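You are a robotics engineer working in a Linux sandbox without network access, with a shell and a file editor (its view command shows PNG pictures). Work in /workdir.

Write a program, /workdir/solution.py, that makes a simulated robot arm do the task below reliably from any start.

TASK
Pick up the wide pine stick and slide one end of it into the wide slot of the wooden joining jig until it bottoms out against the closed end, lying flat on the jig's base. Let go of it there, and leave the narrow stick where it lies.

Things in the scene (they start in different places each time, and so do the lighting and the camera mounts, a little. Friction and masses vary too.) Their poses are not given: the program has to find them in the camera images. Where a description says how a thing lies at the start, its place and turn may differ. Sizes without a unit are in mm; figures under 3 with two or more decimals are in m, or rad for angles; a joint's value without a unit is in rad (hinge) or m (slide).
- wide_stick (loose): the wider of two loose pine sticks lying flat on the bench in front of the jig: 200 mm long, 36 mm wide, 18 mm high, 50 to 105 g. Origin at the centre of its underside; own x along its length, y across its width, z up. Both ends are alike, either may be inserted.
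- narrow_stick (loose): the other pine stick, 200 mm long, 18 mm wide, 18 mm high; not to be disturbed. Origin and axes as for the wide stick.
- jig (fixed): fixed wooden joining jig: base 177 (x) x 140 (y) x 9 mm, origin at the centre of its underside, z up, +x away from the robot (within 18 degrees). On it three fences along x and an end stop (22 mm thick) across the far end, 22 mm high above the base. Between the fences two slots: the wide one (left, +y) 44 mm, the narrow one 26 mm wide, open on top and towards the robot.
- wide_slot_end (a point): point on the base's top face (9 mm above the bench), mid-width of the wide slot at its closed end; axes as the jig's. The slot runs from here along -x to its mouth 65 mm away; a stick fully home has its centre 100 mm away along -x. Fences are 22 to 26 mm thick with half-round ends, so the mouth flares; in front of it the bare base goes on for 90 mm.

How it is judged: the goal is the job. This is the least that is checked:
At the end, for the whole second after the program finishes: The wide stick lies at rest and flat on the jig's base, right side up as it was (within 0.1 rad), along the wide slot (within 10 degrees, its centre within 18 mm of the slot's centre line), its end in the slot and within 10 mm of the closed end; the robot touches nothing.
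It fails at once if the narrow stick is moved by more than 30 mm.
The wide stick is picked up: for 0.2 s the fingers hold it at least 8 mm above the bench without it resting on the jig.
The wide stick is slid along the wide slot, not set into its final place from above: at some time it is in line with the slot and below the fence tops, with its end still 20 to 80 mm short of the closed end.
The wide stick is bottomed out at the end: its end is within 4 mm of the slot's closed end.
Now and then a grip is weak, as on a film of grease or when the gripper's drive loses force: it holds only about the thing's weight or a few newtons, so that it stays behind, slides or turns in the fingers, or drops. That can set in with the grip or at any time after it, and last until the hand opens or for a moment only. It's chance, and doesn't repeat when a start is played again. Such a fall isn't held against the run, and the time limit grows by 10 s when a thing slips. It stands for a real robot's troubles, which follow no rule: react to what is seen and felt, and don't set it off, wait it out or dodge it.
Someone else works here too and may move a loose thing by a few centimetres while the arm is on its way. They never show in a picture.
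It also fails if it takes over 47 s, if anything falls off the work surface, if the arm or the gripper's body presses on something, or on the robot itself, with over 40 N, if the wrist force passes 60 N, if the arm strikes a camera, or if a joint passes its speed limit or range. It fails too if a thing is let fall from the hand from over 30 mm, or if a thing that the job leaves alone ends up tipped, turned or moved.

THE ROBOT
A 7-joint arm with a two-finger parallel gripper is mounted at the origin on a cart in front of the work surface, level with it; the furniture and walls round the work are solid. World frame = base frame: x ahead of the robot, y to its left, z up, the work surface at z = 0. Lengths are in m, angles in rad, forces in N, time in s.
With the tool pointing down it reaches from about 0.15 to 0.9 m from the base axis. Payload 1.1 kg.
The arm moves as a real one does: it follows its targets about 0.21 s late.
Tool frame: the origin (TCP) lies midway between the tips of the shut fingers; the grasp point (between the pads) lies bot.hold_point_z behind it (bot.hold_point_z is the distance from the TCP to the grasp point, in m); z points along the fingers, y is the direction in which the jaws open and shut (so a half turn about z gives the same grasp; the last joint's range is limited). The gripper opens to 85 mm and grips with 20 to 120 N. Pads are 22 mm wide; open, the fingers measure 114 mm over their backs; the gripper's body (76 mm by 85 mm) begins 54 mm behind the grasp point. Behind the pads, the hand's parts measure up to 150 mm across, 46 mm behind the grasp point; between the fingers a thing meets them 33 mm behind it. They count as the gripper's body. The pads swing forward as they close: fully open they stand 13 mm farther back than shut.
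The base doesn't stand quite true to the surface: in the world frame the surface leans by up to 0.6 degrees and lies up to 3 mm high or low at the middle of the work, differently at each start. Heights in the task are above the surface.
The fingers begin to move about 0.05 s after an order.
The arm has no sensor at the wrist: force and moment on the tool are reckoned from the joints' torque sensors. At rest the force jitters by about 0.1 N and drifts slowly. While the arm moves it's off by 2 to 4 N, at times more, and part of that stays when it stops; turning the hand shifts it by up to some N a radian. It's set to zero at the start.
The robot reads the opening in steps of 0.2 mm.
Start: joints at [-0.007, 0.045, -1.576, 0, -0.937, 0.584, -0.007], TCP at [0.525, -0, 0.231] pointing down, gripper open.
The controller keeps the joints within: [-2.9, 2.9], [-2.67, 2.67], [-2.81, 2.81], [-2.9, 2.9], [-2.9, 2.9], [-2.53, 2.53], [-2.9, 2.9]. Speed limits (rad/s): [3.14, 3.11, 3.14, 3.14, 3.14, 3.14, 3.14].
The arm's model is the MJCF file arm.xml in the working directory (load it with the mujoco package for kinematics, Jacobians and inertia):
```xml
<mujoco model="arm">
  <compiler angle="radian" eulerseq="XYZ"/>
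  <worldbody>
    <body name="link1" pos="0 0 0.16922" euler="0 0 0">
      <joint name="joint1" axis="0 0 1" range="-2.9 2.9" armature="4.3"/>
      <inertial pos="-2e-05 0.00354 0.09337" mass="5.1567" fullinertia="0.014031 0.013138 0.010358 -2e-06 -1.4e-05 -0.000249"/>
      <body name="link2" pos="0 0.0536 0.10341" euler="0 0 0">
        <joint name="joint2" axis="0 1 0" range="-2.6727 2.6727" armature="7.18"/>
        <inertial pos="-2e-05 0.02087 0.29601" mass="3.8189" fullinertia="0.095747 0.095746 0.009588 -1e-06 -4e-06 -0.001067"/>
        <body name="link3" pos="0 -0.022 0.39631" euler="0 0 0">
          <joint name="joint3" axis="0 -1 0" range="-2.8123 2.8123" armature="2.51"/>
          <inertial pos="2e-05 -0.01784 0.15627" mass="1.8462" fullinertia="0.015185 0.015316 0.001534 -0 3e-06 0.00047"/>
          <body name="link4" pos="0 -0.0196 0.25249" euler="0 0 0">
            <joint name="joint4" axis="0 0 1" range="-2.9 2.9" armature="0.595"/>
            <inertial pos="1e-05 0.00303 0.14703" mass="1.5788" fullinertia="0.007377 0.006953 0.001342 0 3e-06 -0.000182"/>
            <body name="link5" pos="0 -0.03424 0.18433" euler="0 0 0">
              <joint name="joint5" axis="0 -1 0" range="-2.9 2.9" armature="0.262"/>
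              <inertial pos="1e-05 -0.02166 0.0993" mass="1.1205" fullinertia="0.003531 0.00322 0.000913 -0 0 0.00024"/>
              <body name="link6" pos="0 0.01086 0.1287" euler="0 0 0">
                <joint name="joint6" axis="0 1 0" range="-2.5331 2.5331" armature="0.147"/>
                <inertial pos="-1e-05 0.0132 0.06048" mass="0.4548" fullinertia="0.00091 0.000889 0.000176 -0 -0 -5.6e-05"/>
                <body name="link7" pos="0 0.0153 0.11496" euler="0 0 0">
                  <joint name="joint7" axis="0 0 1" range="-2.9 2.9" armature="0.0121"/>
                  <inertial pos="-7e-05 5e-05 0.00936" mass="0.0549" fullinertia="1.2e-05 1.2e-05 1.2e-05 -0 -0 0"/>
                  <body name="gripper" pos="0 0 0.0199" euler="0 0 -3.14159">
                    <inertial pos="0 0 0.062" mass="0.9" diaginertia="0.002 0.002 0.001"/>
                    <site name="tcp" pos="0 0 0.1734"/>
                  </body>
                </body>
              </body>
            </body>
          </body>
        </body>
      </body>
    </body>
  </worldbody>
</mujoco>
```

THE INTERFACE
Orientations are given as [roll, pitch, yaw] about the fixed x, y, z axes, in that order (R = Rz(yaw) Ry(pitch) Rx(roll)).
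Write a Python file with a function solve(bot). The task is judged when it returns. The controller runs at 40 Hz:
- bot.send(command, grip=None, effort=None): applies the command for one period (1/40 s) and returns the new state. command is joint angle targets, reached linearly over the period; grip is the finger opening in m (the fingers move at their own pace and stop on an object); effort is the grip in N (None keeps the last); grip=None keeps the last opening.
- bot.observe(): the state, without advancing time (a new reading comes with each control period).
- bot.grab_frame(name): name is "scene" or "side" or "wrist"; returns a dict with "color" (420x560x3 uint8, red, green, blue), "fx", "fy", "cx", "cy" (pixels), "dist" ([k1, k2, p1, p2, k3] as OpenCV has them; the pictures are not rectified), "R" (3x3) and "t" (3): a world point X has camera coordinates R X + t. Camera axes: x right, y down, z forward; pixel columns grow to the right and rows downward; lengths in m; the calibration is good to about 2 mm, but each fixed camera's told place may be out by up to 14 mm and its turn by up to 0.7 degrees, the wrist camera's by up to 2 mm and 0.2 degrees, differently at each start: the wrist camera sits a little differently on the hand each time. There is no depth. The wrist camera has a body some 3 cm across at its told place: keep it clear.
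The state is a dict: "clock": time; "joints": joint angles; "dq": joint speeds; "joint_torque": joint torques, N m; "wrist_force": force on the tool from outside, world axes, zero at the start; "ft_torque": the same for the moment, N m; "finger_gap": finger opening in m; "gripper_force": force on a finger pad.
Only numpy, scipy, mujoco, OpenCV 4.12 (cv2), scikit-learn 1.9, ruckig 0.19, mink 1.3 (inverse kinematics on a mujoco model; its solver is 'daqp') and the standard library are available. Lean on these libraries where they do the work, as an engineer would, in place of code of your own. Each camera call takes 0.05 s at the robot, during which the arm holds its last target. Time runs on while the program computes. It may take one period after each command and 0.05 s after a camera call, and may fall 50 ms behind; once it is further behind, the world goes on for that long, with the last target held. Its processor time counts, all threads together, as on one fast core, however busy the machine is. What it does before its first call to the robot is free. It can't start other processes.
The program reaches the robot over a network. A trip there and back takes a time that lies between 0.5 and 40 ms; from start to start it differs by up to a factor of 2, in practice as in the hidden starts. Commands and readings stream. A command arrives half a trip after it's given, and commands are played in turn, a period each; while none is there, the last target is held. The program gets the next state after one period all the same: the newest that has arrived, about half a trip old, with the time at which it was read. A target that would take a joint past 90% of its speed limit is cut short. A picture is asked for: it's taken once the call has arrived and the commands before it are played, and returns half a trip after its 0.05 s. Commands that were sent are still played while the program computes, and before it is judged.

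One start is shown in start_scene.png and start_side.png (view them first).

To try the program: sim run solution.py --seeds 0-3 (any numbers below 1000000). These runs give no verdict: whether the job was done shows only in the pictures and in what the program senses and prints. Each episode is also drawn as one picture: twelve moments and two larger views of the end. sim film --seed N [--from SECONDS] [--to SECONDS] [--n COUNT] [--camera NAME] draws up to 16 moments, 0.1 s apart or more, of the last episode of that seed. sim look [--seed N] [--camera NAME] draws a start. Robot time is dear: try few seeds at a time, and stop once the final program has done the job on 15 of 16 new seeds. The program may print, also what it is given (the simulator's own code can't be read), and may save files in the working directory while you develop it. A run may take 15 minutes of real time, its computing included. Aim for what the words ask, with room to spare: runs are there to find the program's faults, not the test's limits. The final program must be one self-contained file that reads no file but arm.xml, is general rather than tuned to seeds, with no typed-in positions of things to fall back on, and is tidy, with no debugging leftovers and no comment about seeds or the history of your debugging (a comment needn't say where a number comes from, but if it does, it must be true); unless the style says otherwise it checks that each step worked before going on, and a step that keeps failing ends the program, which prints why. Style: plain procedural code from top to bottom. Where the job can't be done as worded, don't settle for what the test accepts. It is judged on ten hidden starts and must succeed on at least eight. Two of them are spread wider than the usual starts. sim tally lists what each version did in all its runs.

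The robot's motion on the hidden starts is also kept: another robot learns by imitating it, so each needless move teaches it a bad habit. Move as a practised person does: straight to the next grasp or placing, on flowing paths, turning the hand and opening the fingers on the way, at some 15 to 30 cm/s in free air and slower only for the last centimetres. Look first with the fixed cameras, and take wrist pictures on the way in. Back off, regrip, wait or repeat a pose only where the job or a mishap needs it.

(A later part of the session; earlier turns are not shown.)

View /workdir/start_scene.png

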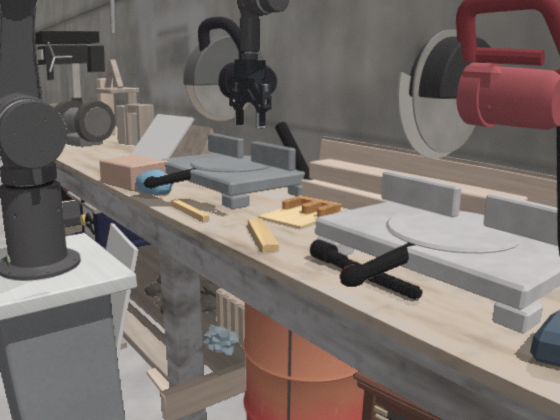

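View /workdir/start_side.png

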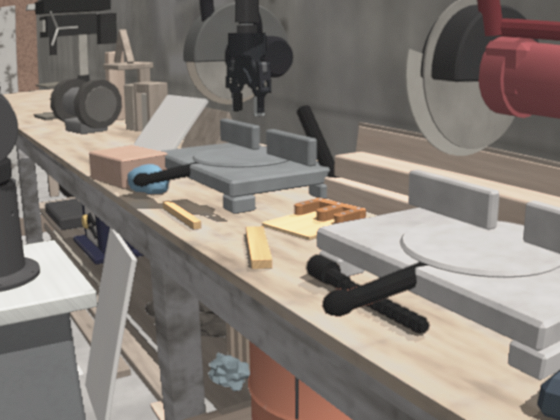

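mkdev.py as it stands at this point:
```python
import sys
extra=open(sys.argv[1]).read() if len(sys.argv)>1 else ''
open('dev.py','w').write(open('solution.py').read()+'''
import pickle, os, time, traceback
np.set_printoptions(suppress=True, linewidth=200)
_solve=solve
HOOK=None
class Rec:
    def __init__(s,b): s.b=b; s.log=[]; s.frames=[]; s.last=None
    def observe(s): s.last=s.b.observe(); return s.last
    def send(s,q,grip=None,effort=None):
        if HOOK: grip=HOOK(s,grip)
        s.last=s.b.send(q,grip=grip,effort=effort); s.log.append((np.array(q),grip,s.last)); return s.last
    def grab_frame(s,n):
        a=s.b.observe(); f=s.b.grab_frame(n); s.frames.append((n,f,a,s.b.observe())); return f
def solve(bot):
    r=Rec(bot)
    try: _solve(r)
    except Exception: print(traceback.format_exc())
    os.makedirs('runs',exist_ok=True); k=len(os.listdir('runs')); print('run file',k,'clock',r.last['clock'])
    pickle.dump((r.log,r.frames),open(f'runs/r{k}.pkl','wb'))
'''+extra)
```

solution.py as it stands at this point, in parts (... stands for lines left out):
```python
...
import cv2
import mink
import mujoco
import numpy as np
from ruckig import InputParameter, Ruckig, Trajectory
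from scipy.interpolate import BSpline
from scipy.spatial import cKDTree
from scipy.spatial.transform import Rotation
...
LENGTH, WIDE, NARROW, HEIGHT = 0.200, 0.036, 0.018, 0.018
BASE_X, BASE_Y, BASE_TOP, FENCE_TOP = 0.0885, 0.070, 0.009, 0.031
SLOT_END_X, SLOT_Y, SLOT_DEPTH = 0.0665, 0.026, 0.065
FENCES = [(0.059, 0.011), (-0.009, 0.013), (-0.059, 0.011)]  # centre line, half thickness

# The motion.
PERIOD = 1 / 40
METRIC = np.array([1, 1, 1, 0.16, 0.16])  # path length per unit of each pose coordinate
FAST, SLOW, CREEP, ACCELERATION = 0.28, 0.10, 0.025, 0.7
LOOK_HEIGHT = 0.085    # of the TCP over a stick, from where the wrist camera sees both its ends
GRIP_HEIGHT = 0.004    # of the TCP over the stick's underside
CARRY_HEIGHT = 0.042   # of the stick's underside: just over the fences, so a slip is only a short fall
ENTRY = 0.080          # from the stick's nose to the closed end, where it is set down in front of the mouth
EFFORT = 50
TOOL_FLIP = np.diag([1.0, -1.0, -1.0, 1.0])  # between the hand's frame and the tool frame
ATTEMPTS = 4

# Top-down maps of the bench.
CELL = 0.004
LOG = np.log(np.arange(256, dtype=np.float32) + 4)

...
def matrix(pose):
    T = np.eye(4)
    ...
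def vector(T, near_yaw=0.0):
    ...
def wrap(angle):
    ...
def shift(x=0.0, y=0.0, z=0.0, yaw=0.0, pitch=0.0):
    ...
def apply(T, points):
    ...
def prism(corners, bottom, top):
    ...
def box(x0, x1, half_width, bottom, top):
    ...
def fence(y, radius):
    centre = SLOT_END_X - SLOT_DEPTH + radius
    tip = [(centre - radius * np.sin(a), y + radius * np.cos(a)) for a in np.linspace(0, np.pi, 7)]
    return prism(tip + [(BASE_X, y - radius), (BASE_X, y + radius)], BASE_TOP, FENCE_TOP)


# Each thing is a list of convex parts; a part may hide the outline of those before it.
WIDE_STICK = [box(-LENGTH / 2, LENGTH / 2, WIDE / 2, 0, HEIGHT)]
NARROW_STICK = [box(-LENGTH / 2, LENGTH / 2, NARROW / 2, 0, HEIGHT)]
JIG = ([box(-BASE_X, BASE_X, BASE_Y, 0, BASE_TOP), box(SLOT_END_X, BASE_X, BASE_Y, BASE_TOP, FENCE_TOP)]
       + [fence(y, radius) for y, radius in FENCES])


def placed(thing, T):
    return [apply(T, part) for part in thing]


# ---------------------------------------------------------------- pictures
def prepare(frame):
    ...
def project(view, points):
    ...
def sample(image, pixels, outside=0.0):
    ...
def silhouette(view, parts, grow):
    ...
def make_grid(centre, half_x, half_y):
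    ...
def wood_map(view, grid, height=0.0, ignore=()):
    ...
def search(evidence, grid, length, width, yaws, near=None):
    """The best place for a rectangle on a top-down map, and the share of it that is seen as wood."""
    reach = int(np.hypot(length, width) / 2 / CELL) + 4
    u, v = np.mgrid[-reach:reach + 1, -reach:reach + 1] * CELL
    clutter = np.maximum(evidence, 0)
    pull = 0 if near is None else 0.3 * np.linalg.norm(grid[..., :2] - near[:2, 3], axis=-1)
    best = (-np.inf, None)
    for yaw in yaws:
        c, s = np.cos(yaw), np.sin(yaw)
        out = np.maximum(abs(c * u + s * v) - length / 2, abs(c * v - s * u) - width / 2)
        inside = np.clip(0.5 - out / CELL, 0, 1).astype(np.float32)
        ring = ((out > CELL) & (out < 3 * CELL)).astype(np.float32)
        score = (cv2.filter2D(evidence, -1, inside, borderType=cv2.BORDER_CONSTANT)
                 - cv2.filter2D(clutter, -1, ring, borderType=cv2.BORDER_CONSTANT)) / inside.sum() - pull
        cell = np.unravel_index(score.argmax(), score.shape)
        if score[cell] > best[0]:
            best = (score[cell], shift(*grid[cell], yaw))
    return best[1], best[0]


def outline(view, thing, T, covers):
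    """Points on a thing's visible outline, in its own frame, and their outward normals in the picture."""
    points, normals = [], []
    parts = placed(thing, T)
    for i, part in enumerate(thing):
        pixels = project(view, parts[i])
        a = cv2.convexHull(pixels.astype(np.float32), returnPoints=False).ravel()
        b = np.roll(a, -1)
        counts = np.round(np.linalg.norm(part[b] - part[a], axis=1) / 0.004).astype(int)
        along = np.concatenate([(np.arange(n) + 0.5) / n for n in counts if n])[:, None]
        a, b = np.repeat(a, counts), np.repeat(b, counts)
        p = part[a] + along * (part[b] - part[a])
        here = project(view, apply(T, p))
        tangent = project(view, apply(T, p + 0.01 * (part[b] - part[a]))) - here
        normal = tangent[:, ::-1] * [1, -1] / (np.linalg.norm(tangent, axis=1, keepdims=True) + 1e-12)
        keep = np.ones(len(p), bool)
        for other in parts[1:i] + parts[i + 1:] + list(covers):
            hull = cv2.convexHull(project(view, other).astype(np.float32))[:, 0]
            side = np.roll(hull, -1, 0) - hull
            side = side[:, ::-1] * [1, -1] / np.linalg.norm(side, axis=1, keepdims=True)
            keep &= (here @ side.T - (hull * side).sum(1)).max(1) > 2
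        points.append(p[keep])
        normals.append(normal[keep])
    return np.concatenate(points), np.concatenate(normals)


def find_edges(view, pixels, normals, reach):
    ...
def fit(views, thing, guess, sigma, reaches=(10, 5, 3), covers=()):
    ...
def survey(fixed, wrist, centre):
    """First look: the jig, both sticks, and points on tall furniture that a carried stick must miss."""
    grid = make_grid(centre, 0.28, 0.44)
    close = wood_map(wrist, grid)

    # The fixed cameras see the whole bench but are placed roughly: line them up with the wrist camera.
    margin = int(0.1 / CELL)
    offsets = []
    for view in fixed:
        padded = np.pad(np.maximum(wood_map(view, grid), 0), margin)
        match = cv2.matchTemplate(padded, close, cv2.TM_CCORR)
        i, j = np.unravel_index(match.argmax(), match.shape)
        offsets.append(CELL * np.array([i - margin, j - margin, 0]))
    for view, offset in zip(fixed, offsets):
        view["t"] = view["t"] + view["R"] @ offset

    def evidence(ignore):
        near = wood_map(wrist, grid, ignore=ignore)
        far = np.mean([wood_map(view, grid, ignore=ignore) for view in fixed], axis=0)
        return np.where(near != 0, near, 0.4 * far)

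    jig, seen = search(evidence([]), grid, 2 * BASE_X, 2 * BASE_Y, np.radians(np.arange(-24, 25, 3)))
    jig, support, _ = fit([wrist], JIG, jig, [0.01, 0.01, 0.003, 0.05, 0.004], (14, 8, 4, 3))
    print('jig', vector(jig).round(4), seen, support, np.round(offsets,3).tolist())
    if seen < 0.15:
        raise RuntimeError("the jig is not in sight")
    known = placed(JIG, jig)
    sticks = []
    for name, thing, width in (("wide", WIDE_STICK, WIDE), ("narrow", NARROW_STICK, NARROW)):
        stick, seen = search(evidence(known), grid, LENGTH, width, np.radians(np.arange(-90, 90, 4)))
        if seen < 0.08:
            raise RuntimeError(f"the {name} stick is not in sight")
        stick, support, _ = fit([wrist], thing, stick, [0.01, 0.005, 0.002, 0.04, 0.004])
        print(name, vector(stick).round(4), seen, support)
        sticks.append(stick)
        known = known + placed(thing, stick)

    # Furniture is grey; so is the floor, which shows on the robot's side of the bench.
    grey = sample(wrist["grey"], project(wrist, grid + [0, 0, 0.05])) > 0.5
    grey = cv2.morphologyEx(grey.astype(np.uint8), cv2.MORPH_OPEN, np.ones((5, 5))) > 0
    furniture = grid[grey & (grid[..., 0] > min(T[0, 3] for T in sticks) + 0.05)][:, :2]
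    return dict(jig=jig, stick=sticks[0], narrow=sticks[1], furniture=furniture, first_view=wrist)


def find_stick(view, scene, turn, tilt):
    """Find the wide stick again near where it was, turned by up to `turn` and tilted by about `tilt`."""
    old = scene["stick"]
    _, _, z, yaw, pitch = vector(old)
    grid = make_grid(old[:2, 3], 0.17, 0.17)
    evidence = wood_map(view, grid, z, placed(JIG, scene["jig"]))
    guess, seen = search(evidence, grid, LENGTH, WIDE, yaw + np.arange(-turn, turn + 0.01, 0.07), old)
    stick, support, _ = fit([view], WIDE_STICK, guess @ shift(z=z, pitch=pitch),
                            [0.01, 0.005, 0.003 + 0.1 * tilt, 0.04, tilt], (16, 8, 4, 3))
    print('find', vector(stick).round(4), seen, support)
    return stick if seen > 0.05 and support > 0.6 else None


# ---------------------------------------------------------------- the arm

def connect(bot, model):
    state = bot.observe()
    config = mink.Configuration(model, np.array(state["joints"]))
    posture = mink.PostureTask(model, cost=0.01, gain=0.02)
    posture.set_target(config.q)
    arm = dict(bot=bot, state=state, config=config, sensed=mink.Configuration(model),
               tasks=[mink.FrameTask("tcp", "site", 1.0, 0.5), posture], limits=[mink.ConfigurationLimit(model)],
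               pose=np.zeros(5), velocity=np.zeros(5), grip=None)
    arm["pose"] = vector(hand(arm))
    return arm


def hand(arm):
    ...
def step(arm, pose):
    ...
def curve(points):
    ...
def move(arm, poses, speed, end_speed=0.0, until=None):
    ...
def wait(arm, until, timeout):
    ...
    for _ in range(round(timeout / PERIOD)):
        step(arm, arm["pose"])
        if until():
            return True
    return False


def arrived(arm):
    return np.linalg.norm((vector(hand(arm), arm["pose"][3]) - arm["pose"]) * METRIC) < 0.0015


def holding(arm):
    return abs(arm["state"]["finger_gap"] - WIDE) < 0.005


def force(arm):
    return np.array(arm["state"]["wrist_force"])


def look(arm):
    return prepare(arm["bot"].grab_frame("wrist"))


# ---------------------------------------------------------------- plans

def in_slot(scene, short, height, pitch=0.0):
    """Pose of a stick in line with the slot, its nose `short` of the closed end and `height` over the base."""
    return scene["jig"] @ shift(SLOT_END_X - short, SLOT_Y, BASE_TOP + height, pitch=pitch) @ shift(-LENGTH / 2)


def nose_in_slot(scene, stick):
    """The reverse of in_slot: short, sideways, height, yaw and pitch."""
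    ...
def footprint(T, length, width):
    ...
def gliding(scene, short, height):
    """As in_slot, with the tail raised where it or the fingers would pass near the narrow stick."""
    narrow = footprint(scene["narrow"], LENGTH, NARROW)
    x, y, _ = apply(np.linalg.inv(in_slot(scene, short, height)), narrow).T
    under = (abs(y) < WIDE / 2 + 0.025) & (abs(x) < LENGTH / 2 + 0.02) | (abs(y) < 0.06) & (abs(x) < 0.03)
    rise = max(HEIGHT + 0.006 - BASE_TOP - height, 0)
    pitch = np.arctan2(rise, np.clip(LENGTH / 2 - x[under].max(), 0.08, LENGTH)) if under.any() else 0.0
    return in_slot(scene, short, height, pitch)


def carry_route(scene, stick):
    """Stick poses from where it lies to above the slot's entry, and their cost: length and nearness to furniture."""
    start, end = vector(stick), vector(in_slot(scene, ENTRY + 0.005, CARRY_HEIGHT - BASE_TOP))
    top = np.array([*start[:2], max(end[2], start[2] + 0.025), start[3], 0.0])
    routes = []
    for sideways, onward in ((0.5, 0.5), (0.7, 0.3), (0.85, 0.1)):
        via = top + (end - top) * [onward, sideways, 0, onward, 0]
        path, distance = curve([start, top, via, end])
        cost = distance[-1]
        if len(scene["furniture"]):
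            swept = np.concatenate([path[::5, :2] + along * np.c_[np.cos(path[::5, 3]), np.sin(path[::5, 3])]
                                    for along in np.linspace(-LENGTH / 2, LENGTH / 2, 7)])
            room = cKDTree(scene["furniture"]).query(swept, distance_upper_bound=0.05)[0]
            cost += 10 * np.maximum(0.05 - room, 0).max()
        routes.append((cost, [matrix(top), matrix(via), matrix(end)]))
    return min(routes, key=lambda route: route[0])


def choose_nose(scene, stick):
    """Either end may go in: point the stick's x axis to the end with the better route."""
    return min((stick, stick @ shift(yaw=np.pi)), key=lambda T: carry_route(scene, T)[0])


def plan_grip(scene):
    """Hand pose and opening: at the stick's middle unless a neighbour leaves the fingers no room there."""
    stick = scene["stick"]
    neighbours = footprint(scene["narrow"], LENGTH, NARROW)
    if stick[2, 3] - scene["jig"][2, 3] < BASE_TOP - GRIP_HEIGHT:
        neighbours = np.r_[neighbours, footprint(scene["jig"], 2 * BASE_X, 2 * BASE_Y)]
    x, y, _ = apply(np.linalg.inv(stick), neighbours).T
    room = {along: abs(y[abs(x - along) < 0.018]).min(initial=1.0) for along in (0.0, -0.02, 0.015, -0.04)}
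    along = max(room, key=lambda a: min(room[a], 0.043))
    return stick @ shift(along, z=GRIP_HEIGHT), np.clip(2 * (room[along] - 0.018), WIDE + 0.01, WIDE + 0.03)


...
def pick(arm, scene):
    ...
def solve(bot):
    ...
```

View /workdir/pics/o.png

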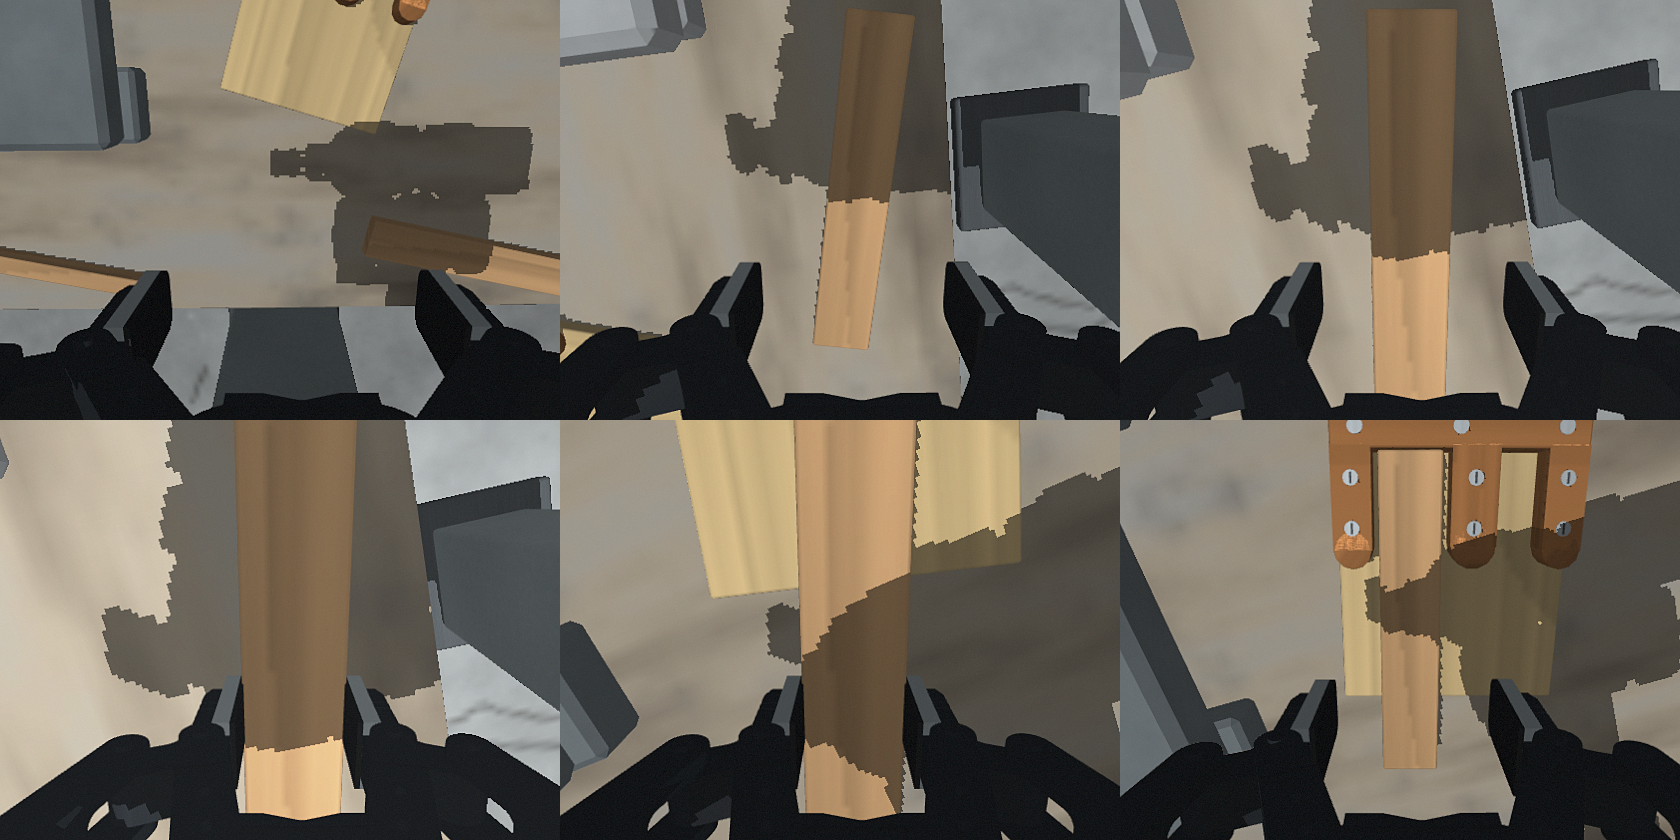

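```bash
cd /workdir; python - <<'E'
s=open('solution.py').read()
def rep(a,b):
    global s
    assert s.count(a)==1,a
    s=s.replace(a,b)
def between(a,b,new):
    global s
    i=s.index(a); j=s.index(b,i) if b else len(s)
    s=s[:i]+new+s[j:]
rep("0.28, 0.10, 0.025, 0.7","0.28, 0.10, 0.03, 0.7")
rep("LOOK_HEIGHT = 0.085    # of the TCP over a stick, from where the wrist camera sees both its ends\n","")
rep("EFFORT = 50\n","OVERTRAVEL = 0.015     # how far past the expected stop the push may go on feeling for it\nEFFORT = 28\n")
rep("""       + [fence(y, radius) for y, radius in FENCES])
""","""       + [fence(y, radius) for y, radius in FENCES])
FENCED_AREA = [box(SLOT_END_X - SLOT_DEPTH - 0.003, BASE_X, BASE_Y, BASE_TOP, FENCE_TOP)]
""")
rep('''"""The best place for a rectangle on a top-down map, and the share of it that is seen as wood."""''',
'''"""A rectangle's best place on a top-down map at each yaw, as (share seen as wood, pose), best first."""''')
rep("    best = (-np.inf, None)\n","    found = []\n")
between("        if score[cell] > best[0]","def outline","""        found.append((score[cell], shift(*grid[cell], yaw)))
    return sorted(found, key=lambda item: -item[0])


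""")
rep("jig, seen = search(evidence([]), grid, 2 * BASE_X, 2 * BASE_Y, np.radians(np.arange(-24, 25, 3)))","seen, jig = search(evidence([]), grid, 2 * BASE_X, 2 * BASE_Y, np.radians(np.arange(-24, 25, 3)))[0]")
rep("stick, seen = search(evidence(known), grid, LENGTH, width, np.radians(np.arange(-90, 90, 4)))","seen, stick = search(evidence(known), grid, LENGTH, width, np.radians(np.arange(-90, 90, 4)))[0]")
rep("narrow=sticks[1], furniture","narrow=sticks[1], tilt=0.004, furniture")
between("def find_stick","# ---------------------------------------------------------------- the arm",'''def find_stick(view, scene, turn):
    """Find the wide stick again near where it was, turned by up to `turn`. None if it is not seen."""
    old, tilt = scene["stick"], scene["tilt"]
    _, _, z, yaw, pitch = vector(old)
    grid = make_grid(old[:2, 3], 0.17, 0.17)
    evidence = wood_map(view, grid, z, placed(JIG, scene["jig"]))
    found = search(evidence, grid, LENGTH, WIDE, yaw + np.arange(-turn, turn + 0.01, 0.07), old)
    # Over the jig's base colour tells little, so several guesses may tie: the edges decide.
    guesses = [T @ shift(z=z, pitch=pitch) for seen, T in found[:5] if seen > max(0.8 * found[0][0], 0.05)]
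    best, most = None, 0
    for guess in guesses:
        stick, support, points = fit([view], WIDE_STICK, guess, [0.01, 0.005, 0.002 + 0.1 * tilt, 0.04, tilt],
                                     (16, 8, 4, 3), placed(FENCED_AREA, scene["jig"]))
        print('find', vector(stick).round(4), round(found[0][0],2), round(support,2), len(points))
        if support > 0.5 and len(points) > most:
            best, most = stick, len(points)
            if support > 0.95:
                break
    return best


''')
rep("""    arm["pose"] = vector(hand(arm))
    return arm
""","""    arm["pose"] = vector(hand(arm))
    return arm
""")
between("def arrived","def holding",'''def halt(arm):
    """Stay where the hand is now rather than where its target has run ahead to."""
    step(arm, vector(hand(arm), arm["pose"][3]))
    arm["velocity"] = np.zeros(5)


''')
rep('''def look(arm):
    return prepare(arm["bot"].grab_frame("wrist"))
''','''def look(arm):
    """A wrist picture, with the hand's pose at the moment it was taken. The first must be taken at rest."""
    view = prepare(arm["bot"].grab_frame("wrist"))
    to_camera = np.block([[view["R"], view["t"][:, None]], [np.eye(4)[3]]])
    if "mount" not in arm:
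        arm["mount"] = to_camera @ hand(arm)
    return dict(view, hand=np.linalg.inv(to_camera) @ arm["mount"])
''')
between("def carry_route","def plan_grip",'''def carry_route(scene, stick):
    """Stick poses from where it lies to over the slot's entry, and their cost: length and nearness to furniture."""
    start, over = vector(stick), vector(in_slot(scene, ENTRY + 0.003, CARRY_HEIGHT - BASE_TOP))
    top = np.array([*start[:2], max(over[2], start[2] + 0.025), start[3], 0.0])
    end = vector(in_slot(scene, ENTRY + 0.003, 0.018))
    routes = []
    for sideways, onward in ((0.5, 0.5), (0.7, 0.3), (0.85, 0.1)):
        via = top + (over - top) * [onward, sideways, 0, onward, 0]
        path, distance = curve([start, top, via, over, end])
        cost = distance[-1]
        if len(scene["furniture"]):
            swept = np.concatenate([path[::5, :2] + along * np.c_[np.cos(path[::5, 3]), np.sin(path[::5, 3])]
                                    for along in np.linspace(-LENGTH / 2, LENGTH / 2, 7)])
            room = cKDTree(scene["furniture"]).query(swept, distance_upper_bound=0.05)[0]
            cost += 10 * np.maximum(0.05 - room, 0).max()
        routes.append((cost, [matrix(pose) for pose in (top, via, over, end)]))
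    return min(routes, key=lambda route: route[0])


def choose_nose(scene, stick, hand_yaw):
    """Either end may go in: point the stick's x axis to the end that makes for the better route."""
    return min((stick, stick @ shift(yaw=np.pi)),
               key=lambda T: carry_route(scene, T)[0] + 0.5 * METRIC[3] * abs(vector(T)[3] - hand_yaw))


''')
rep("(0.0, -0.02, 0.015, -0.04)","(0.0, -0.02, -0.04)")
rep("WIDE / 2 + 0.025)","WIDE / 2 + 0.02)")
between("def pick",None,'''def approach(arm, scene):
    """Come down over the stick, following it in wrist pictures. True with the fingers just above it."""
    grasp, arm["grip"] = plan_grip(scene)
    corner = 0.07 + 0.4 * (arm["pose"][2] - grasp[2, 3] - 0.07)
    move(arm, [shift(z=corner) @ grasp, shift(z=0.07) @ grasp], FAST, 0.12)
    for picture in range(4):
        stick = find_stick(look(arm), scene, 0.63)
        if stick is None:
            return False
        moved = np.linalg.norm((vector(np.linalg.inv(scene["stick"]) @ stick) * METRIC)[[0, 1, 3]])
        print('moved', arm['state']['clock'], round(moved, 4))
        scene["stick"] = stick
        if picture > 0 and moved < 0.007:
            return True
        grasp, arm["grip"] = plan_grip(scene)
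        move(arm, [shift(z=0.05) @ grasp, shift(z=0.026) @ grasp], 0.16, 0.07)
    return False


def grip(arm, scene):
    """Lower the fingers round the stick and close them. Returns the stick's pose in the hand, or None."""
    grasp, _ = plan_grip(scene)
    level = force(arm)[2]

    def blocked():
        return force(arm)[2] - level > 10

    def down():
        return hand(arm)[2, 3] < grasp[2, 3] + 0.006

    move(arm, [grasp], SLOW, until=blocked)
    wait(arm, lambda: blocked() or down(), 0.5)
    if blocked():
        halt(arm)
    if not down():
        return None
    arm["grip"] = WIDE - 0.02
    wait(arm, lambda: holding(arm) and arm["state"]["gripper_force"] > 0.6 * EFFORT, 0.7)
    if not holding(arm):
        return None
    view = look(arm)
    stick, support, _ = fit([view], WIDE_STICK, scene["stick"], [0.003, 0.003, 0.001, 0.03, scene["tilt"]],
                            (12, 5, 3), placed(FENCED_AREA, scene["jig"]))
    print('gripped', round(support,2), vector(np.linalg.inv(view["hand"]) @ stick).round(4))
    if support > 0.5:
        scene["stick"] = stick
    return np.linalg.inv(view["hand"]) @ scene["stick"]


def move_stick(arm, held, poses, speed, end_speed):
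    """Take the held stick along `poses`. False if it is lost or runs into something."""
    before = force(arm)

    def struck():
        return np.linalg.norm(force(arm) - before) > 22

    if not move(arm, [T @ np.linalg.inv(held) for T in poses], speed, end_speed,
                until=lambda: not holding(arm) or struck()):
        return True
    if holding(arm):
        halt(arm)
    return False


def check_hold(view, scene, held):
    """The stick's pose in the hand now: a weak grip lets it sink or turn between the pads."""
    best = (0.5, held)
    for pitch in (0.0, 0.15, -0.15, 0.3, -0.3):
        guess = view["hand"] @ shift(z=0.006, pitch=pitch) @ shift(z=-0.006) @ held
        stick, support, _ = fit([view], WIDE_STICK, guess, [0.001, 0.002, 0.004, 0.01, 0.08], (12, 5, 3))
        print('hold', round(support,2), vector(np.linalg.inv(view["hand"] @ held) @ stick).round(4))
        if support > best[0]:
            best = (support, np.linalg.inv(view["hand"]) @ stick)
        if support > 0.7:
            break
    ends = [[-LENGTH / 2, 0, 0], [LENGTH / 2, 0, 0]]
    return best[1] if abs(apply(best[1], ends) - apply(held, ends)).max() > 0.004 else held


def insert(arm, scene, held):
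    """Carry the stick to the slot, unless it is already in it, and slide it to the stop."""
    short, sideways, height, yaw, _ = nose_in_slot(scene, scene["stick"])
    if not (short < SLOT_DEPTH and abs(sideways) < 0.01 and height < 0.016 and abs(yaw) < 0.2):
        lowest = arm["pose"][2]
        if not move_stick(arm, held, carry_route(scene, scene["stick"])[1], FAST, 0.07):
            if holding(arm):
                level = force(arm)[2]
                move(arm, [matrix([*arm["pose"][:2], lowest, *arm["pose"][3:]])], CREEP,
                     until=lambda: force(arm)[2] - level > 8)
                halt(arm)
            return "it was lost or met something on the way to the jig"
        view = look(arm)
        held = check_hold(view, scene, held)
        jig, support, _ = fit([scene["first_view"], view], JIG, scene["jig"], [0.003, 0.003, 0.003, 0.01, 0.004],
                              (8, 3), placed(WIDE_STICK, view["hand"] @ held))
        print('jig2', vector(jig).round(4), support)
        if support > 0.6:
            scene["jig"] = jig
        short = ENTRY
    if short > 0.02:
        glide = [gliding(scene, s, 0.002) for s in np.linspace(short, 0.012, 4)]
        if not move_stick(arm, held, glide, SLOW, CREEP):
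            return "it was lost or jammed in the slot"

    before = force(arm)

    def stopped():
        along, _, up = (force(arm) - before) @ scene["jig"][:3, :3]
        return -along - 0.5 * max(up, 0) > 8 or up > 20 or not holding(arm)

    push = [in_slot(scene, s, 0.0) @ np.linalg.inv(held) for s in (0.002, -OVERTRAVEL)]
    move(arm, push, CREEP, until=stopped) or wait(arm, stopped, 0.3)
    print('hit', arm['state']['clock'], np.round(nose_in_slot(scene, hand(arm) @ held), 4), (force(arm)-before).round(1))
    halt(arm)
    return "it did not end up against the closed end"


def withdraw(arm, scene):
    """Open the fingers, rise to where the wrist camera sees the whole stick, and take a picture."""
    x, y, _, yaw, _ = vector(hand(arm), arm["pose"][3])
    if arm["state"]["finger_gap"] < WIDE + 0.008:
        was_holding = holding(arm)
        arm["grip"] = WIDE + 0.02
        if was_holding:
            wait(arm, lambda: arm["state"]["finger_gap"] > WIDE + 0.003, 0.6)
    move(arm, [shift(x, y, scene["jig"][2, 3] + 0.14, yaw)], FAST)
    return look(arm)


def is_home(view, scene):
    """Is the stick in line with the slot, with its free end where it is when the other touches the stop?"""
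    jig, support, _ = fit([view], JIG, scene["jig"], [0.002, 0.002, 0.001, 0.01, 0.004], (6, 3),
                          placed(WIDE_STICK, in_slot(scene, 0, 0)))
    if support > 0.6:
        scene["jig"] = jig
    stick, support, points = fit([view], WIDE_STICK, in_slot(scene, 0, 0), [0.003, 0.003, 0.0005, 0.02, 0.002],
                                 (8, 4, 3), placed(FENCED_AREA, scene["jig"]))
    short, sideways, _, yaw, _ = nose_in_slot(scene, stick)
    end_seen = (points[:, 0] < 1e-4 - LENGTH / 2).sum() >= 4
    print('home', np.round(nose_in_slot(scene, stick), 4), round(support,2), (points[:, 0] < 1e-4 - LENGTH / 2).sum())
    return end_seen and support > 0.4 and abs(short) < 0.0025 and abs(sideways) < 0.007 and abs(yaw) < 0.1


def do_job(bot):
    arm = connect(bot, mujoco.MjModel.from_xml_path("arm.xml"))
    fixed = [prepare(bot.grab_frame(name)) for name in ("scene", "side")]
    scene = survey(fixed, look(arm), arm["pose"][:2] + [0.04, 0])
    for _ in range(ATTEMPTS):
        scene["stick"] = choose_nose(scene, scene["stick"], arm["pose"][3])
        if not approach(arm, scene):
            trouble = "it could not be followed on the way down"
        elif (held := grip(arm, scene)) is None:
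            trouble = "the fingers did not close on it"
        else:
            trouble = insert(arm, scene, held)
            x, y, _, yaw, _ = vector(hand(arm) @ held)
            scene["stick"] = shift(x, y, scene["jig"][2, 3] + BASE_TOP, yaw)
        view = withdraw(arm, scene)
        if is_home(view, scene):
            return
        print(f"Looking for the wide stick again: {trouble}.")
        scene["tilt"] = 0.1
        scene["stick"] = find_stick(view, scene, 1.54)
        if scene["stick"] is None:
            raise RuntimeError("the wide stick is out of sight")
        scene["tilt"] = 0.03
    raise RuntimeError(f"the wide stick is not home after {ATTEMPTS} attempts; the last time {trouble}")


def solve(bot):
    cv2.setNumThreads(1)
    try:
        do_job(bot)
        print("The wide stick is home.")
    except RuntimeError as reason:
        print(f"Giving up: {reason}.")
''')
open('solution.py','w').write(s)
E
python mkdev.py; sim run dev.py --seeds 3-9
```

```text
seed 3: ran (16.26 s, 0.86 s of it while the program computed)
  peaks (forces smoothed over 0.04 s; joint_speed as a share of its limit): {'wrist_N': 1.02, 'joint_speed': 0.49}; upsets: ['wide_stick was moved 25 mm at 1.3 s']
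  printed:
    jig [ 0.6336 -0.0441 -0.0012  0.0523 -0.0005] 0.64603645 1.0 [[-0.024, -0.024, 0.0], [-0.012, -0.036, 0.0]]
    wide [ 0.4745 -0.1061 -0.002   1.4348 -0.0006] 0.9281275 1.0
    narrow [ 0.4564  0.156  -0.0008 -1.3979 -0.0001] 0.8537809 1.0
    find [ 0.4618 -0.0844 -0.0029  1.4349 -0.0005] 0.93 1.0 120
    moved 2.0667 0.025
    find [ 0.4634 -0.0744 -0.0034  1.4345 -0.0007] 0.89 1.0 90
    moved 2.6083 0.0102
    find [ 0.4622 -0.0842 -0.0034  1.4345 -0.001 ] 0.78 1.0 89
    moved 3.0583 0.0099
    find [ 0.4641 -0.0702 -0.0035  1.4343 -0.0012] 0.77 0.98 80
    moved 3.5 0.0141
    home [ 0.0005 -0.0007  0.      0.003   0.    ] 0.05 3
    Looking for the wide stick again: it could not be followed on the way down.
    find [ 0.4618 -0.0844 -0.003   1.4344 -0.002 ] 0.95 1.0 118
    find [ 0.4619 -0.0843 -0.0031  1.4344 -0.0017] 0.91 1.0 118
    moved 5.5083 0.0001
    find [ 0.4635 -0.0743 -0.0036  1.4344 -0.0034] 0.88 0.98 90
    moved 5.95 0.0102
    find [ 0.4622 -0.0841 -0.0036  1.4345 -0.0049] 0.79 1.0 89
    moved 6.3917 0.0099
    find [ 0.4641 -0.0701 -0.0036  1.4346 -0.0047] 0.77 0.98 80
    moved 6.8417 0.0141
    home [ 0.0003 -0.0006  0.      0.0023  0.    ] 0.03 2
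    Looking for the wide stick again: it could not be followed on the way down.
    find [ 0.4618 -0.0844 -0.003   1.4344 -0.0012] 0.95 1.0 118
    find [ 0.4619 -0.0842 -0.003   1.4345 -0.0016] 0.91 1.0 118
    moved 8.8417 0.0002
    find [ 0.4635 -0.0742 -0.0036  1.4344 -0.0031] 0.88 0.98 90
    moved 9.2917 0.0102
    find [ 0.4622 -0.0841 -0.0036  1.4346 -0.0046] 0.79 1.0 89
    moved 9.7333 0.01
    find [ 0.4641 -0.0701 -0.0036  1.4346 -0.0047] 0.77 0.98 80
    moved 10.175 0.0141
    home [ 0.0003 -0.0007  0.      0.0023  0.    ] 0.03 2
    Looking for the wide stick again: it could not be followed on the way down.
    find [ 0.4618 -0.0844 -0.003   1.4345 -0.0016] 0.95 1.0 118
    find [ 0.4619 -0.0843 -0.003   1.4345 -0.0018] 0.9 1.0 118
    moved 12.1833 0.0001
    find [ 0.4635 -0.0742 -0.0035  1.4344 -0.0026] 0.89 0.98 90
    moved 12.625 0.0102
    find [ 0.4622 -0.0841 -0.0036  1.4346 -0.0041] 0.79 1.0 89
    moved 13.075 0.01
    find [ 0.4641 -0.0701 -0.0035  1.4348 -0.0044] 0.77 0.98 80
    moved 13.5167 0.0141
    home [ 0.0005 -0.0007  0.      0.0029  0.    ] 0.05 3
    Looking for the wide stick again: it could not be followed on the way down.
    find [ 0.4619 -0.0843 -0.003   1.4345 -0.003 ] 0.95 1.0 118
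    Giving up: the wide stick is not home after 4 attempts; the last time it could not be followed on the way down.
    run file 4 clock 14.7583
seed 4: ran (8.72 s, 0.42 s of it while the program computed)
  peaks (forces smoothed over 0.04 s; joint_speed as a share of its limit): {'wrist_N': 23.51, 'joint_speed': 0.28}
  printed:
    jig [ 0.6636 -0.0459 -0.0001 -0.2427  0.0001] 0.54672885 0.9882352941176471 [[-0.004, 0.008, 0.0], [-0.004, -0.012, 0.0]]
    wide [ 0.5199 -0.1341  0.0008 -1.0974 -0.0009] 0.9635143 1.0
    narrow [ 0.4026  0.1878 -0.0006  1.5169  0.    ] 0.70993835 1.0
    find [ 0.5194 -0.1337  0.0017 -1.099  -0.0001] 0.95 1.0 118
    moved 1.9667 0.0006
    find [ 0.5181 -0.1313  0.0006 -1.0992  0.0005] 0.85 0.91 88
    find [ 0.5205 -0.1361  0.0006 -1.0996  0.0003] 0.85 0.98 88
    find [ 0.518  -0.1311  0.0005 -1.0992  0.0006] 0.85 0.91 88
    moved 2.3917 0.0028
    gripped 1.0 [-0.001  -0.0006 -0.0049  0.002   0.0017]
    hold 1.0 [0.     0.     0.0001 0.     0.0048]
    jig2 [ 0.6639 -0.0466 -0.0004 -0.2441  0.0007] 0.9923664122137404
    hit 6.2333 [ 0.0031 -0.0004 -0.0014  0.0006  0.0127] [-12.6   6.2  10.8]
    home [ 0.0003  0.0002 -0.      0.0009 -0.    ] 1.0 9
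    The wide stick is home.
    run file 2 clock 7.3333
seed 5: ran (9.42 s, 0.42 s of it while the program computed)
  peaks (forces smoothed over 0.04 s; joint_speed as a share of its limit): {'wrist_N': 15.56, 'joint_speed': 0.48}
  printed:
    jig [ 0.6215 -0.0941 -0.0024 -0.126  -0.    ] 0.64192563 1.0 [[-0.016, -0.02, 0.0], [0.004, 0.032, 0.0]]
    wide [ 0.4635  0.152   0.0004 -1.1731  0.0012] 0.9084366 1.0
    narrow [ 0.4352 -0.1259 -0.0021  1.3126 -0.0008] 0.85678756 1.0
    find [ 0.4632  0.1509  0.0005 -1.1749  0.002 ] 0.94 1.0 118
    moved 2.05 0.0012
    find [ 0.4657  0.145  -0.0011 -1.1753  0.0025] 0.84 0.98 88
    moved 2.475 0.0063
    gripped 1.0 [ 0.0001 -0.001  -0.0051 -0.0018  0.0008]
    hold 0.89 [-0.     -0.      0.0001 -0.0001  0.0029]
    jig2 [ 0.6217 -0.0942 -0.0028 -0.1257 -0.    ] 1.0
    hit 6.9333 [-0.0061 -0.      0.0002  0.0003  0.0043] [-9.1  0.3 -0.9]
    home [ 0.0003  0.0013 -0.      0.0061 -0.    ] 0.85 9
    The wide stick is home.
    run file 3 clock 8.0333
seed 6: ran (18.18 s, 0.8 s of it while the program computed)
  peaks (forces smoothed over 0.04 s; joint_speed as a share of its limit): {'wrist_N': 14.21, 'joint_speed': 0.5}
  printed:
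    jig [ 0.5967 -0.0074  0.004  -0.0695  0.0011] 0.82714397 1.0 [[0.02, 0.04, 0.0], [0.024, 0.032, 0.0]]
    wide [ 0.4378  0.1855 -0.001   1.3328  0.0002] 0.8387205 1.0
    narrow [ 0.4284 -0.1458  0.0017 -1.5973 -0.0015] 0.86825854 1.0
    find [ 0.4426  0.1849  0.0045 -1.8087  0.0016] 0.95 1.0 118
    moved 2.3917 0.0048
    find [ 0.4412  0.1788  0.004  -1.8088  0.0019] 0.91 0.98 92
    moved 2.8 0.0063
    gripped 1.0 [ 0.0004 -0.0011 -0.0048 -0.0005 -0.0007]
    home [ 0.      0.0001 -0.     -0.0001 -0.    ] 0.0 0
    Looking for the wide stick again: it was lost or met something on the way to the jig.
    find [ 0.4414  0.1842  0.0045 -1.8046  0.0065] 0.88 1.0 118
    find [ 0.4415  0.1841  0.0045 -1.8046  0.0074] 0.92 1.0 118
    moved 6.1083 0.0001
    find [ 0.4401  0.1779  0.0039 -1.8047  0.0053] 0.91 0.98 92
    moved 6.5667 0.0063
    gripped 1.0 [ 0.001  -0.0011 -0.0046 -0.0003 -0.0046]
    home [ 0.      0.0003 -0.     -0.0003 -0.    ] 0.0 0
    Looking for the wide stick again: it was lost or met something on the way to the jig.
    find [ 0.4402  0.1834  0.0046 -1.7998  0.0064] 0.87 1.0 118
    find [ 0.4403  0.1833  0.0045 -1.7998  0.0075] 0.92 1.0 118
    moved 9.8833 0.0001
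    find [ 0.4389  0.1771  0.0039 -1.7999  0.0057] 0.91 0.98 92
    moved 10.3417 0.0063
    gripped 1.0 [ 0.0009 -0.0011 -0.0046 -0.0004 -0.0048]
    home [ 0.      0.0001 -0.     -0.0001 -0.    ] 0.0 0
    Looking for the wide stick again: it was lost or met something on the way to the jig.
    find [ 0.4391  0.1826  0.0046 -1.7958  0.0046] 0.88 1.0 118
    find [ 0.4392  0.1825  0.0045 -1.7957  0.0074] 0.92 1.0 118
    moved 13.6583 0.0001
    find [ 0.4379  0.1764  0.0039 -1.7957  0.0054] 0.91 0.98 92
    moved 14.1167 0.0063
    gripped 1.0 [ 0.0009 -0.0011 -0.0046 -0.0002 -0.0041]
    home [ 0.      0.0001 -0.      0.      0.    ] 0.0 0
    Looking for the wide stick again: it was lost or met something on the way to the jig.
    find [ 0.438   0.1819  0.0044 -1.7917  0.0076] 0.88 1.0 118
    Giving up: the wide stick is not home after 4 attempts; the last time it was lost or met something on the way to the jig.
    run file 6 clock 16.675
seed 7: ran (8.87 s, 0.47 s of it while the program computed)
  peaks (forces smoothed over 0.04 s; joint_speed as a share of its limit): {'wrist_N': 26.76, 'joint_speed': 0.34}
  printed:
    jig [ 0.6469  0.0075  0.0009 -0.1573  0.0001] 0.65633374 1.0 [[0.004, -0.004, 0.0], [-0.004, 0.016, 0.0]]
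    wide [ 0.5275 -0.1477  0.0003  0.3119  0.0006] 0.97359693 1.0
    narrow [ 0.4226  0.2175 -0.0005 -1.5     0.0001] 0.70419115 1.0
    find [ 0.5269 -0.1473  0.0004  0.312   0.0008] 0.92 1.0 118
    moved 1.7667 0.0007
    find [ 0.533  -0.1454 -0.0004  0.312   0.0006] 0.87 0.98 90
    moved 2.2417 0.0063
    gripped 1.0 [ 0.0003  0.0001 -0.0043  0.0008  0.0003]
    hold 1.0 [ 0.      0.     -0.0002  0.0006 -0.009 ]
    jig2 [ 0.6479  0.0073  0.001  -0.1585 -0.0006] 1.0
    hit 6.4 [-0.0061 -0.0001 -0.0008  0.0006  0.0132] [-17.8   4.6  19.9]
    home [ 0.0005  0.0008 -0.      0.0023 -0.    ] 1.0 9
    The wide stick is home.
    run file 5 clock 7.5
seed 8: ran (17.16 s, 0.79 s of it while the program computed)
  peaks (forces smoothed over 0.04 s; joint_speed as a share of its limit): {'wrist_N': 14.22, 'joint_speed': 0.35}; upsets: ['wide_stick was moved 16 mm at 1.7 s']
  printed:
    jig [ 0.5674 -0.0079  0.001   0.1768  0.0004] 0.91713196 1.0 [[0.004, -0.016, 0.0], [0.0, -0.032, 0.0]]
    wide [ 0.418   0.1037  0.0006  1.5252 -0.0012] 0.8496983 1.0
    narrow [ 0.436  -0.1449  0.0004  1.5151  0.0006] 0.9255286 1.0
    find [ 0.4287  0.1167 -0.0005  1.5291 -0.0011] 0.91 1.0 106
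    moved 2.175 0.0168
    find [ 0.4293  0.1227 -0.0012  1.5267 -0.0008] 0.89 1.0 92
    moved 2.6667 0.0061
    gripped 1.0 [-0.      0.0002 -0.0044 -0.0005  0.0004]
    home [-0.0001 -0.0008  0.      0.0045  0.    ] 0.1 0
    Looking for the wide stick again: it was lost or met something on the way to the jig.
    find [0.4275 0.1164 0.0007 1.5267 0.005 ] 0.82 1.0 118
    find [ 0.4274  0.1164 -0.0004  1.5266  0.0065] 0.9 1.0 118
    moved 5.9583 0.0001
    find [ 0.4279  0.1265 -0.0013  1.5265  0.0035] 0.86 0.99 91
    moved 6.4167 0.0101
    find [ 0.4288  0.1445 -0.0008  1.5266  0.0028] 0.79 0.98 80
    moved 6.875 0.0181
    find [ 0.4277  0.1168 -0.0006  1.5266  0.0027] 0.71 1.0 83
    moved 7.3667 0.0277
    home [ 0.     -0.0006  0.      0.0046  0.    ] 0.1 0
    Looking for the wide stick again: it could not be followed on the way down.
    find [0.4275 0.1164 0.0004 1.5266 0.0069] 0.92 1.0 118
    find [ 0.4274  0.1163 -0.0004  1.5266  0.0067] 0.91 1.0 118
    moved 9.45 0.0001
    find [ 0.4279  0.1264 -0.0013  1.5266  0.0036] 0.85 1.0 92
    moved 9.9083 0.0101
    find [ 0.4288  0.1444 -0.0008  1.5267  0.0023] 0.8 1.0 81
    moved 10.3667 0.0181
    find [ 0.4277  0.1169 -0.0006  1.5266  0.0028] 0.71 1.0 83
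    moved 10.85 0.0276
    home [ 0.     -0.0006  0.      0.0044  0.    ] 0.1 0
    Looking for the wide stick again: it could not be followed on the way down.
    find [0.4275 0.1164 0.0005 1.5267 0.0073] 0.92 1.0 118
    find [ 0.4274  0.1163 -0.0004  1.5266  0.0071] 0.91 1.0 118
    moved 12.9417 0.0001
    find [ 0.4279  0.1264 -0.0013  1.5265  0.0045] 0.85 1.0 92
    moved 13.4 0.0101
    find [ 0.4288  0.1444 -0.0008  1.5267  0.0027] 0.79 1.0 81
    moved 13.8583 0.0181
    find [ 0.4277  0.1169 -0.0006  1.5266  0.0025] 0.71 1.0 83
    moved 14.3417 0.0276
    home [ 0.0001 -0.0005  0.      0.0042  0.    ] 0.1 0
    Looking for the wide stick again: it could not be followed on the way down.
    find [0.4275 0.1164 0.0005 1.5266 0.0073] 0.92 1.0 118
    Giving up: the wide stick is not home after 4 attempts; the last time it could not be followed on the way down.
    run file 7 clock 15.65
seed 9: ran (21.51 s, 0.88 s of it while the program computed)
  peaks (forces smoothed over 0.04 s; joint_speed as a share of its limit): {'wrist_N': 45.37, 'joint_speed': 0.52}; upsets: ['wide_stick was moved 22 mm at 1.9 s']
  printed:
    jig [ 0.5712 -0.0047  0.0003  0.1725  0.0011] 0.91286933 0.9663461538461539 [[0.012, 0.036, 0.0], [-0.016, -0.004, 0.0]]
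    wide [ 0.4599  0.2491 -0.0011 -1.3156  0.0003] 0.6531688 1.0
    narrow [ 0.4243 -0.1182  0.0008  1.481   0.001 ] 0.7668334 1.0
    find [ 0.4414  0.2384 -0.0014 -1.3181  0.0016] 0.93 1.0 126
    moved 2.3167 0.0214
    find [ 0.4432  0.2323 -0.002  -1.3153  0.0014] 0.91 0.99 91
    moved 2.8 0.0063
    gripped 1.0 [ 0.0003 -0.0013 -0.0044 -0.0011 -0.0008]
    hold 1.0 [-0.      0.      0.0001 -0.0002 -0.0007]
    jig2 [ 0.5716 -0.0046 -0.0004  0.1729  0.001 ] 0.9683794466403162
    hit 7.45 [-0.0044  0.0012  0.0017  0.0017  0.0062] [-5.3 -1.4 21.5]
    home [0.0054 0.0019 0.0001 0.0096 0.0002] 0.95 9
    Looking for the wide stick again: it did not end up against the closed end.
    find [0.5307 0.0157 0.0116 0.1834 0.0218] 0.23 0.95 71
    find [0.5306 0.0156 0.0116 0.1824 0.0193] 0.23 0.95 71
    find [0.5309 0.0157 0.0117 0.1843 0.0231] 0.23 0.95 71
    find [0.5305 0.0155 0.0116 0.1813 0.0174] 0.23 0.95 71
    find [0.5297 0.0254 0.0128 0.3385 0.0443] 0.23 0.13 10
    find [0.531  0.0157 0.0111 0.1835 0.0235] 0.22 0.95 71
    find [0.5311 0.0158 0.0112 0.1827 0.0238] 0.22 0.95 71
    find [0.531  0.0157 0.0112 0.1818 0.0235] 0.22 0.95 71
    find [0.5311 0.0158 0.0112 0.1844 0.0242] 0.22 0.95 71
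    find [0.531  0.0157 0.0112 0.1809 0.0231] 0.22 0.95 71
    moved 9.2333 0.0002
    find [0.5257 0.0148 0.0115 0.1834 0.0309] 0.18 0.98 57
    moved 9.7417 0.0053
    gripped 0.87 [-0.0003 -0.0012 -0.0044  0.0016  0.0051]
    hit 11.275 [ 0.0083  0.0007 -0.0015  0.008   0.0314] [-15.1   2.3  24. ]
    home [0.005  0.001  0.0001 0.0165 0.0002] 0.95 9
    Looking for the wide stick again: it did not end up against the closed end.
    find [0.5314 0.0143 0.0122 0.1904 0.0205] 0.23 0.95 71
    find [0.5315 0.0143 0.0123 0.1895 0.0204] 0.23 0.95 71
    find [0.5315 0.0144 0.0123 0.1914 0.0229] 0.23 0.95 71
    find [0.5314 0.0143 0.0122 0.1884 0.0189] 0.23 0.95 71
    find [0.5308 0.0224 0.0131 0.318  0.049 ] 0.23 0.17 13
    find [0.5315 0.0143 0.0115 0.1883 0.0207] 0.22 0.96 72
    moved 13.05 0.0004
    find [0.5263 0.0132 0.0116 0.1894 0.0287] 0.19 0.98 56
    moved 13.5083 0.0053
    gripped 0.83 [-0.0003 -0.0012 -0.0044  0.0031  0.0056]
    hit 15.025 [ 0.008  -0.0003 -0.0012  0.011   0.029 ] [-14.2  -4.   23.5]
    home [0.0051 0.0003 0.0001 0.0178 0.0002] 0.94 9
    Looking for the wide stick again: it did not end up against the closed end.
    find [0.5314 0.0135 0.0122 0.1912 0.0195] 0.23 0.95 71
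    find [0.5313 0.0134 0.012  0.1902 0.0193] 0.23 0.95 71
    find [0.5313 0.0135 0.0122 0.1922 0.0181] 0.23 0.95 71
    find [0.5314 0.0134 0.0121 0.189  0.0212] 0.23 0.95 71
    find [0.533  0.0181 0.0122 0.258  0.0742] 0.23 0.26 19
    find [0.5315 0.0134 0.0115 0.1891 0.0206] 0.22 0.95 71
    find [0.5315 0.0134 0.0116 0.1901 0.0213] 0.22 0.95 71
    find [0.5315 0.0134 0.0115 0.191  0.0213] 0.22 0.95 71
    find [0.5316 0.0135 0.0116 0.192  0.022 ] 0.22 0.96 72
    moved 16.8083 0.0002
    find [0.5388 0.0148 0.0115 0.1909 0.0302] 0.19 0.96 55
    moved 17.2583 0.0074
    find [0.5327 0.0135 0.0122 0.19   0.036 ] 0.1 1.0 48
    moved 17.6917 0.0063
    gripped 0.73 [-0.0005 -0.0012 -0.0048 -0.0008  0.0023]
    hit 18.925 [ 0.0018 -0.0005 -0.0011  0.0164  0.0315] [-4.2  0.5 20.7]
    home [ 0.0055 -0.0003  0.0001  0.0175  0.0002] 0.94 9
    Looking for the wide stick again: it did not end up against the closed end.
    find [0.5314 0.0128 0.0121 0.1903 0.0225] 0.23 0.95 71
    find [0.5313 0.0127 0.012  0.1891 0.0214] 0.23 0.95 71
    find [0.5313 0.0128 0.0121 0.1915 0.0211] 0.23 0.93 70
    find [0.5316 0.0129 0.0123 0.1927 0.0254] 0.23 0.95 71
    find [0.5268 0.0222 0.0102 0.3492 0.0241] 0.23 0.14 11
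    Giving up: the wide stick is not home after 4 attempts; the last time it did not end up against the closed end.
    run file 8 clock 20.0
seed 3 drawn, picture: /workdir/pics/film_21_3.png
seed 4 drawn, picture: /workdir/pics/film_21_4.png
seed 5 drawn, picture: /workdir/pics/film_21_5.png
seed 6 drawn, picture: /workdir/pics/film_21_6.png
seed 7 drawn, picture: /workdir/pics/film_21_7.png
seed 8 drawn, picture: /workdir/pics/film_21_8.png
seed 9 drawn, picture: /workdir/pics/film_21_9.png
7 run
```

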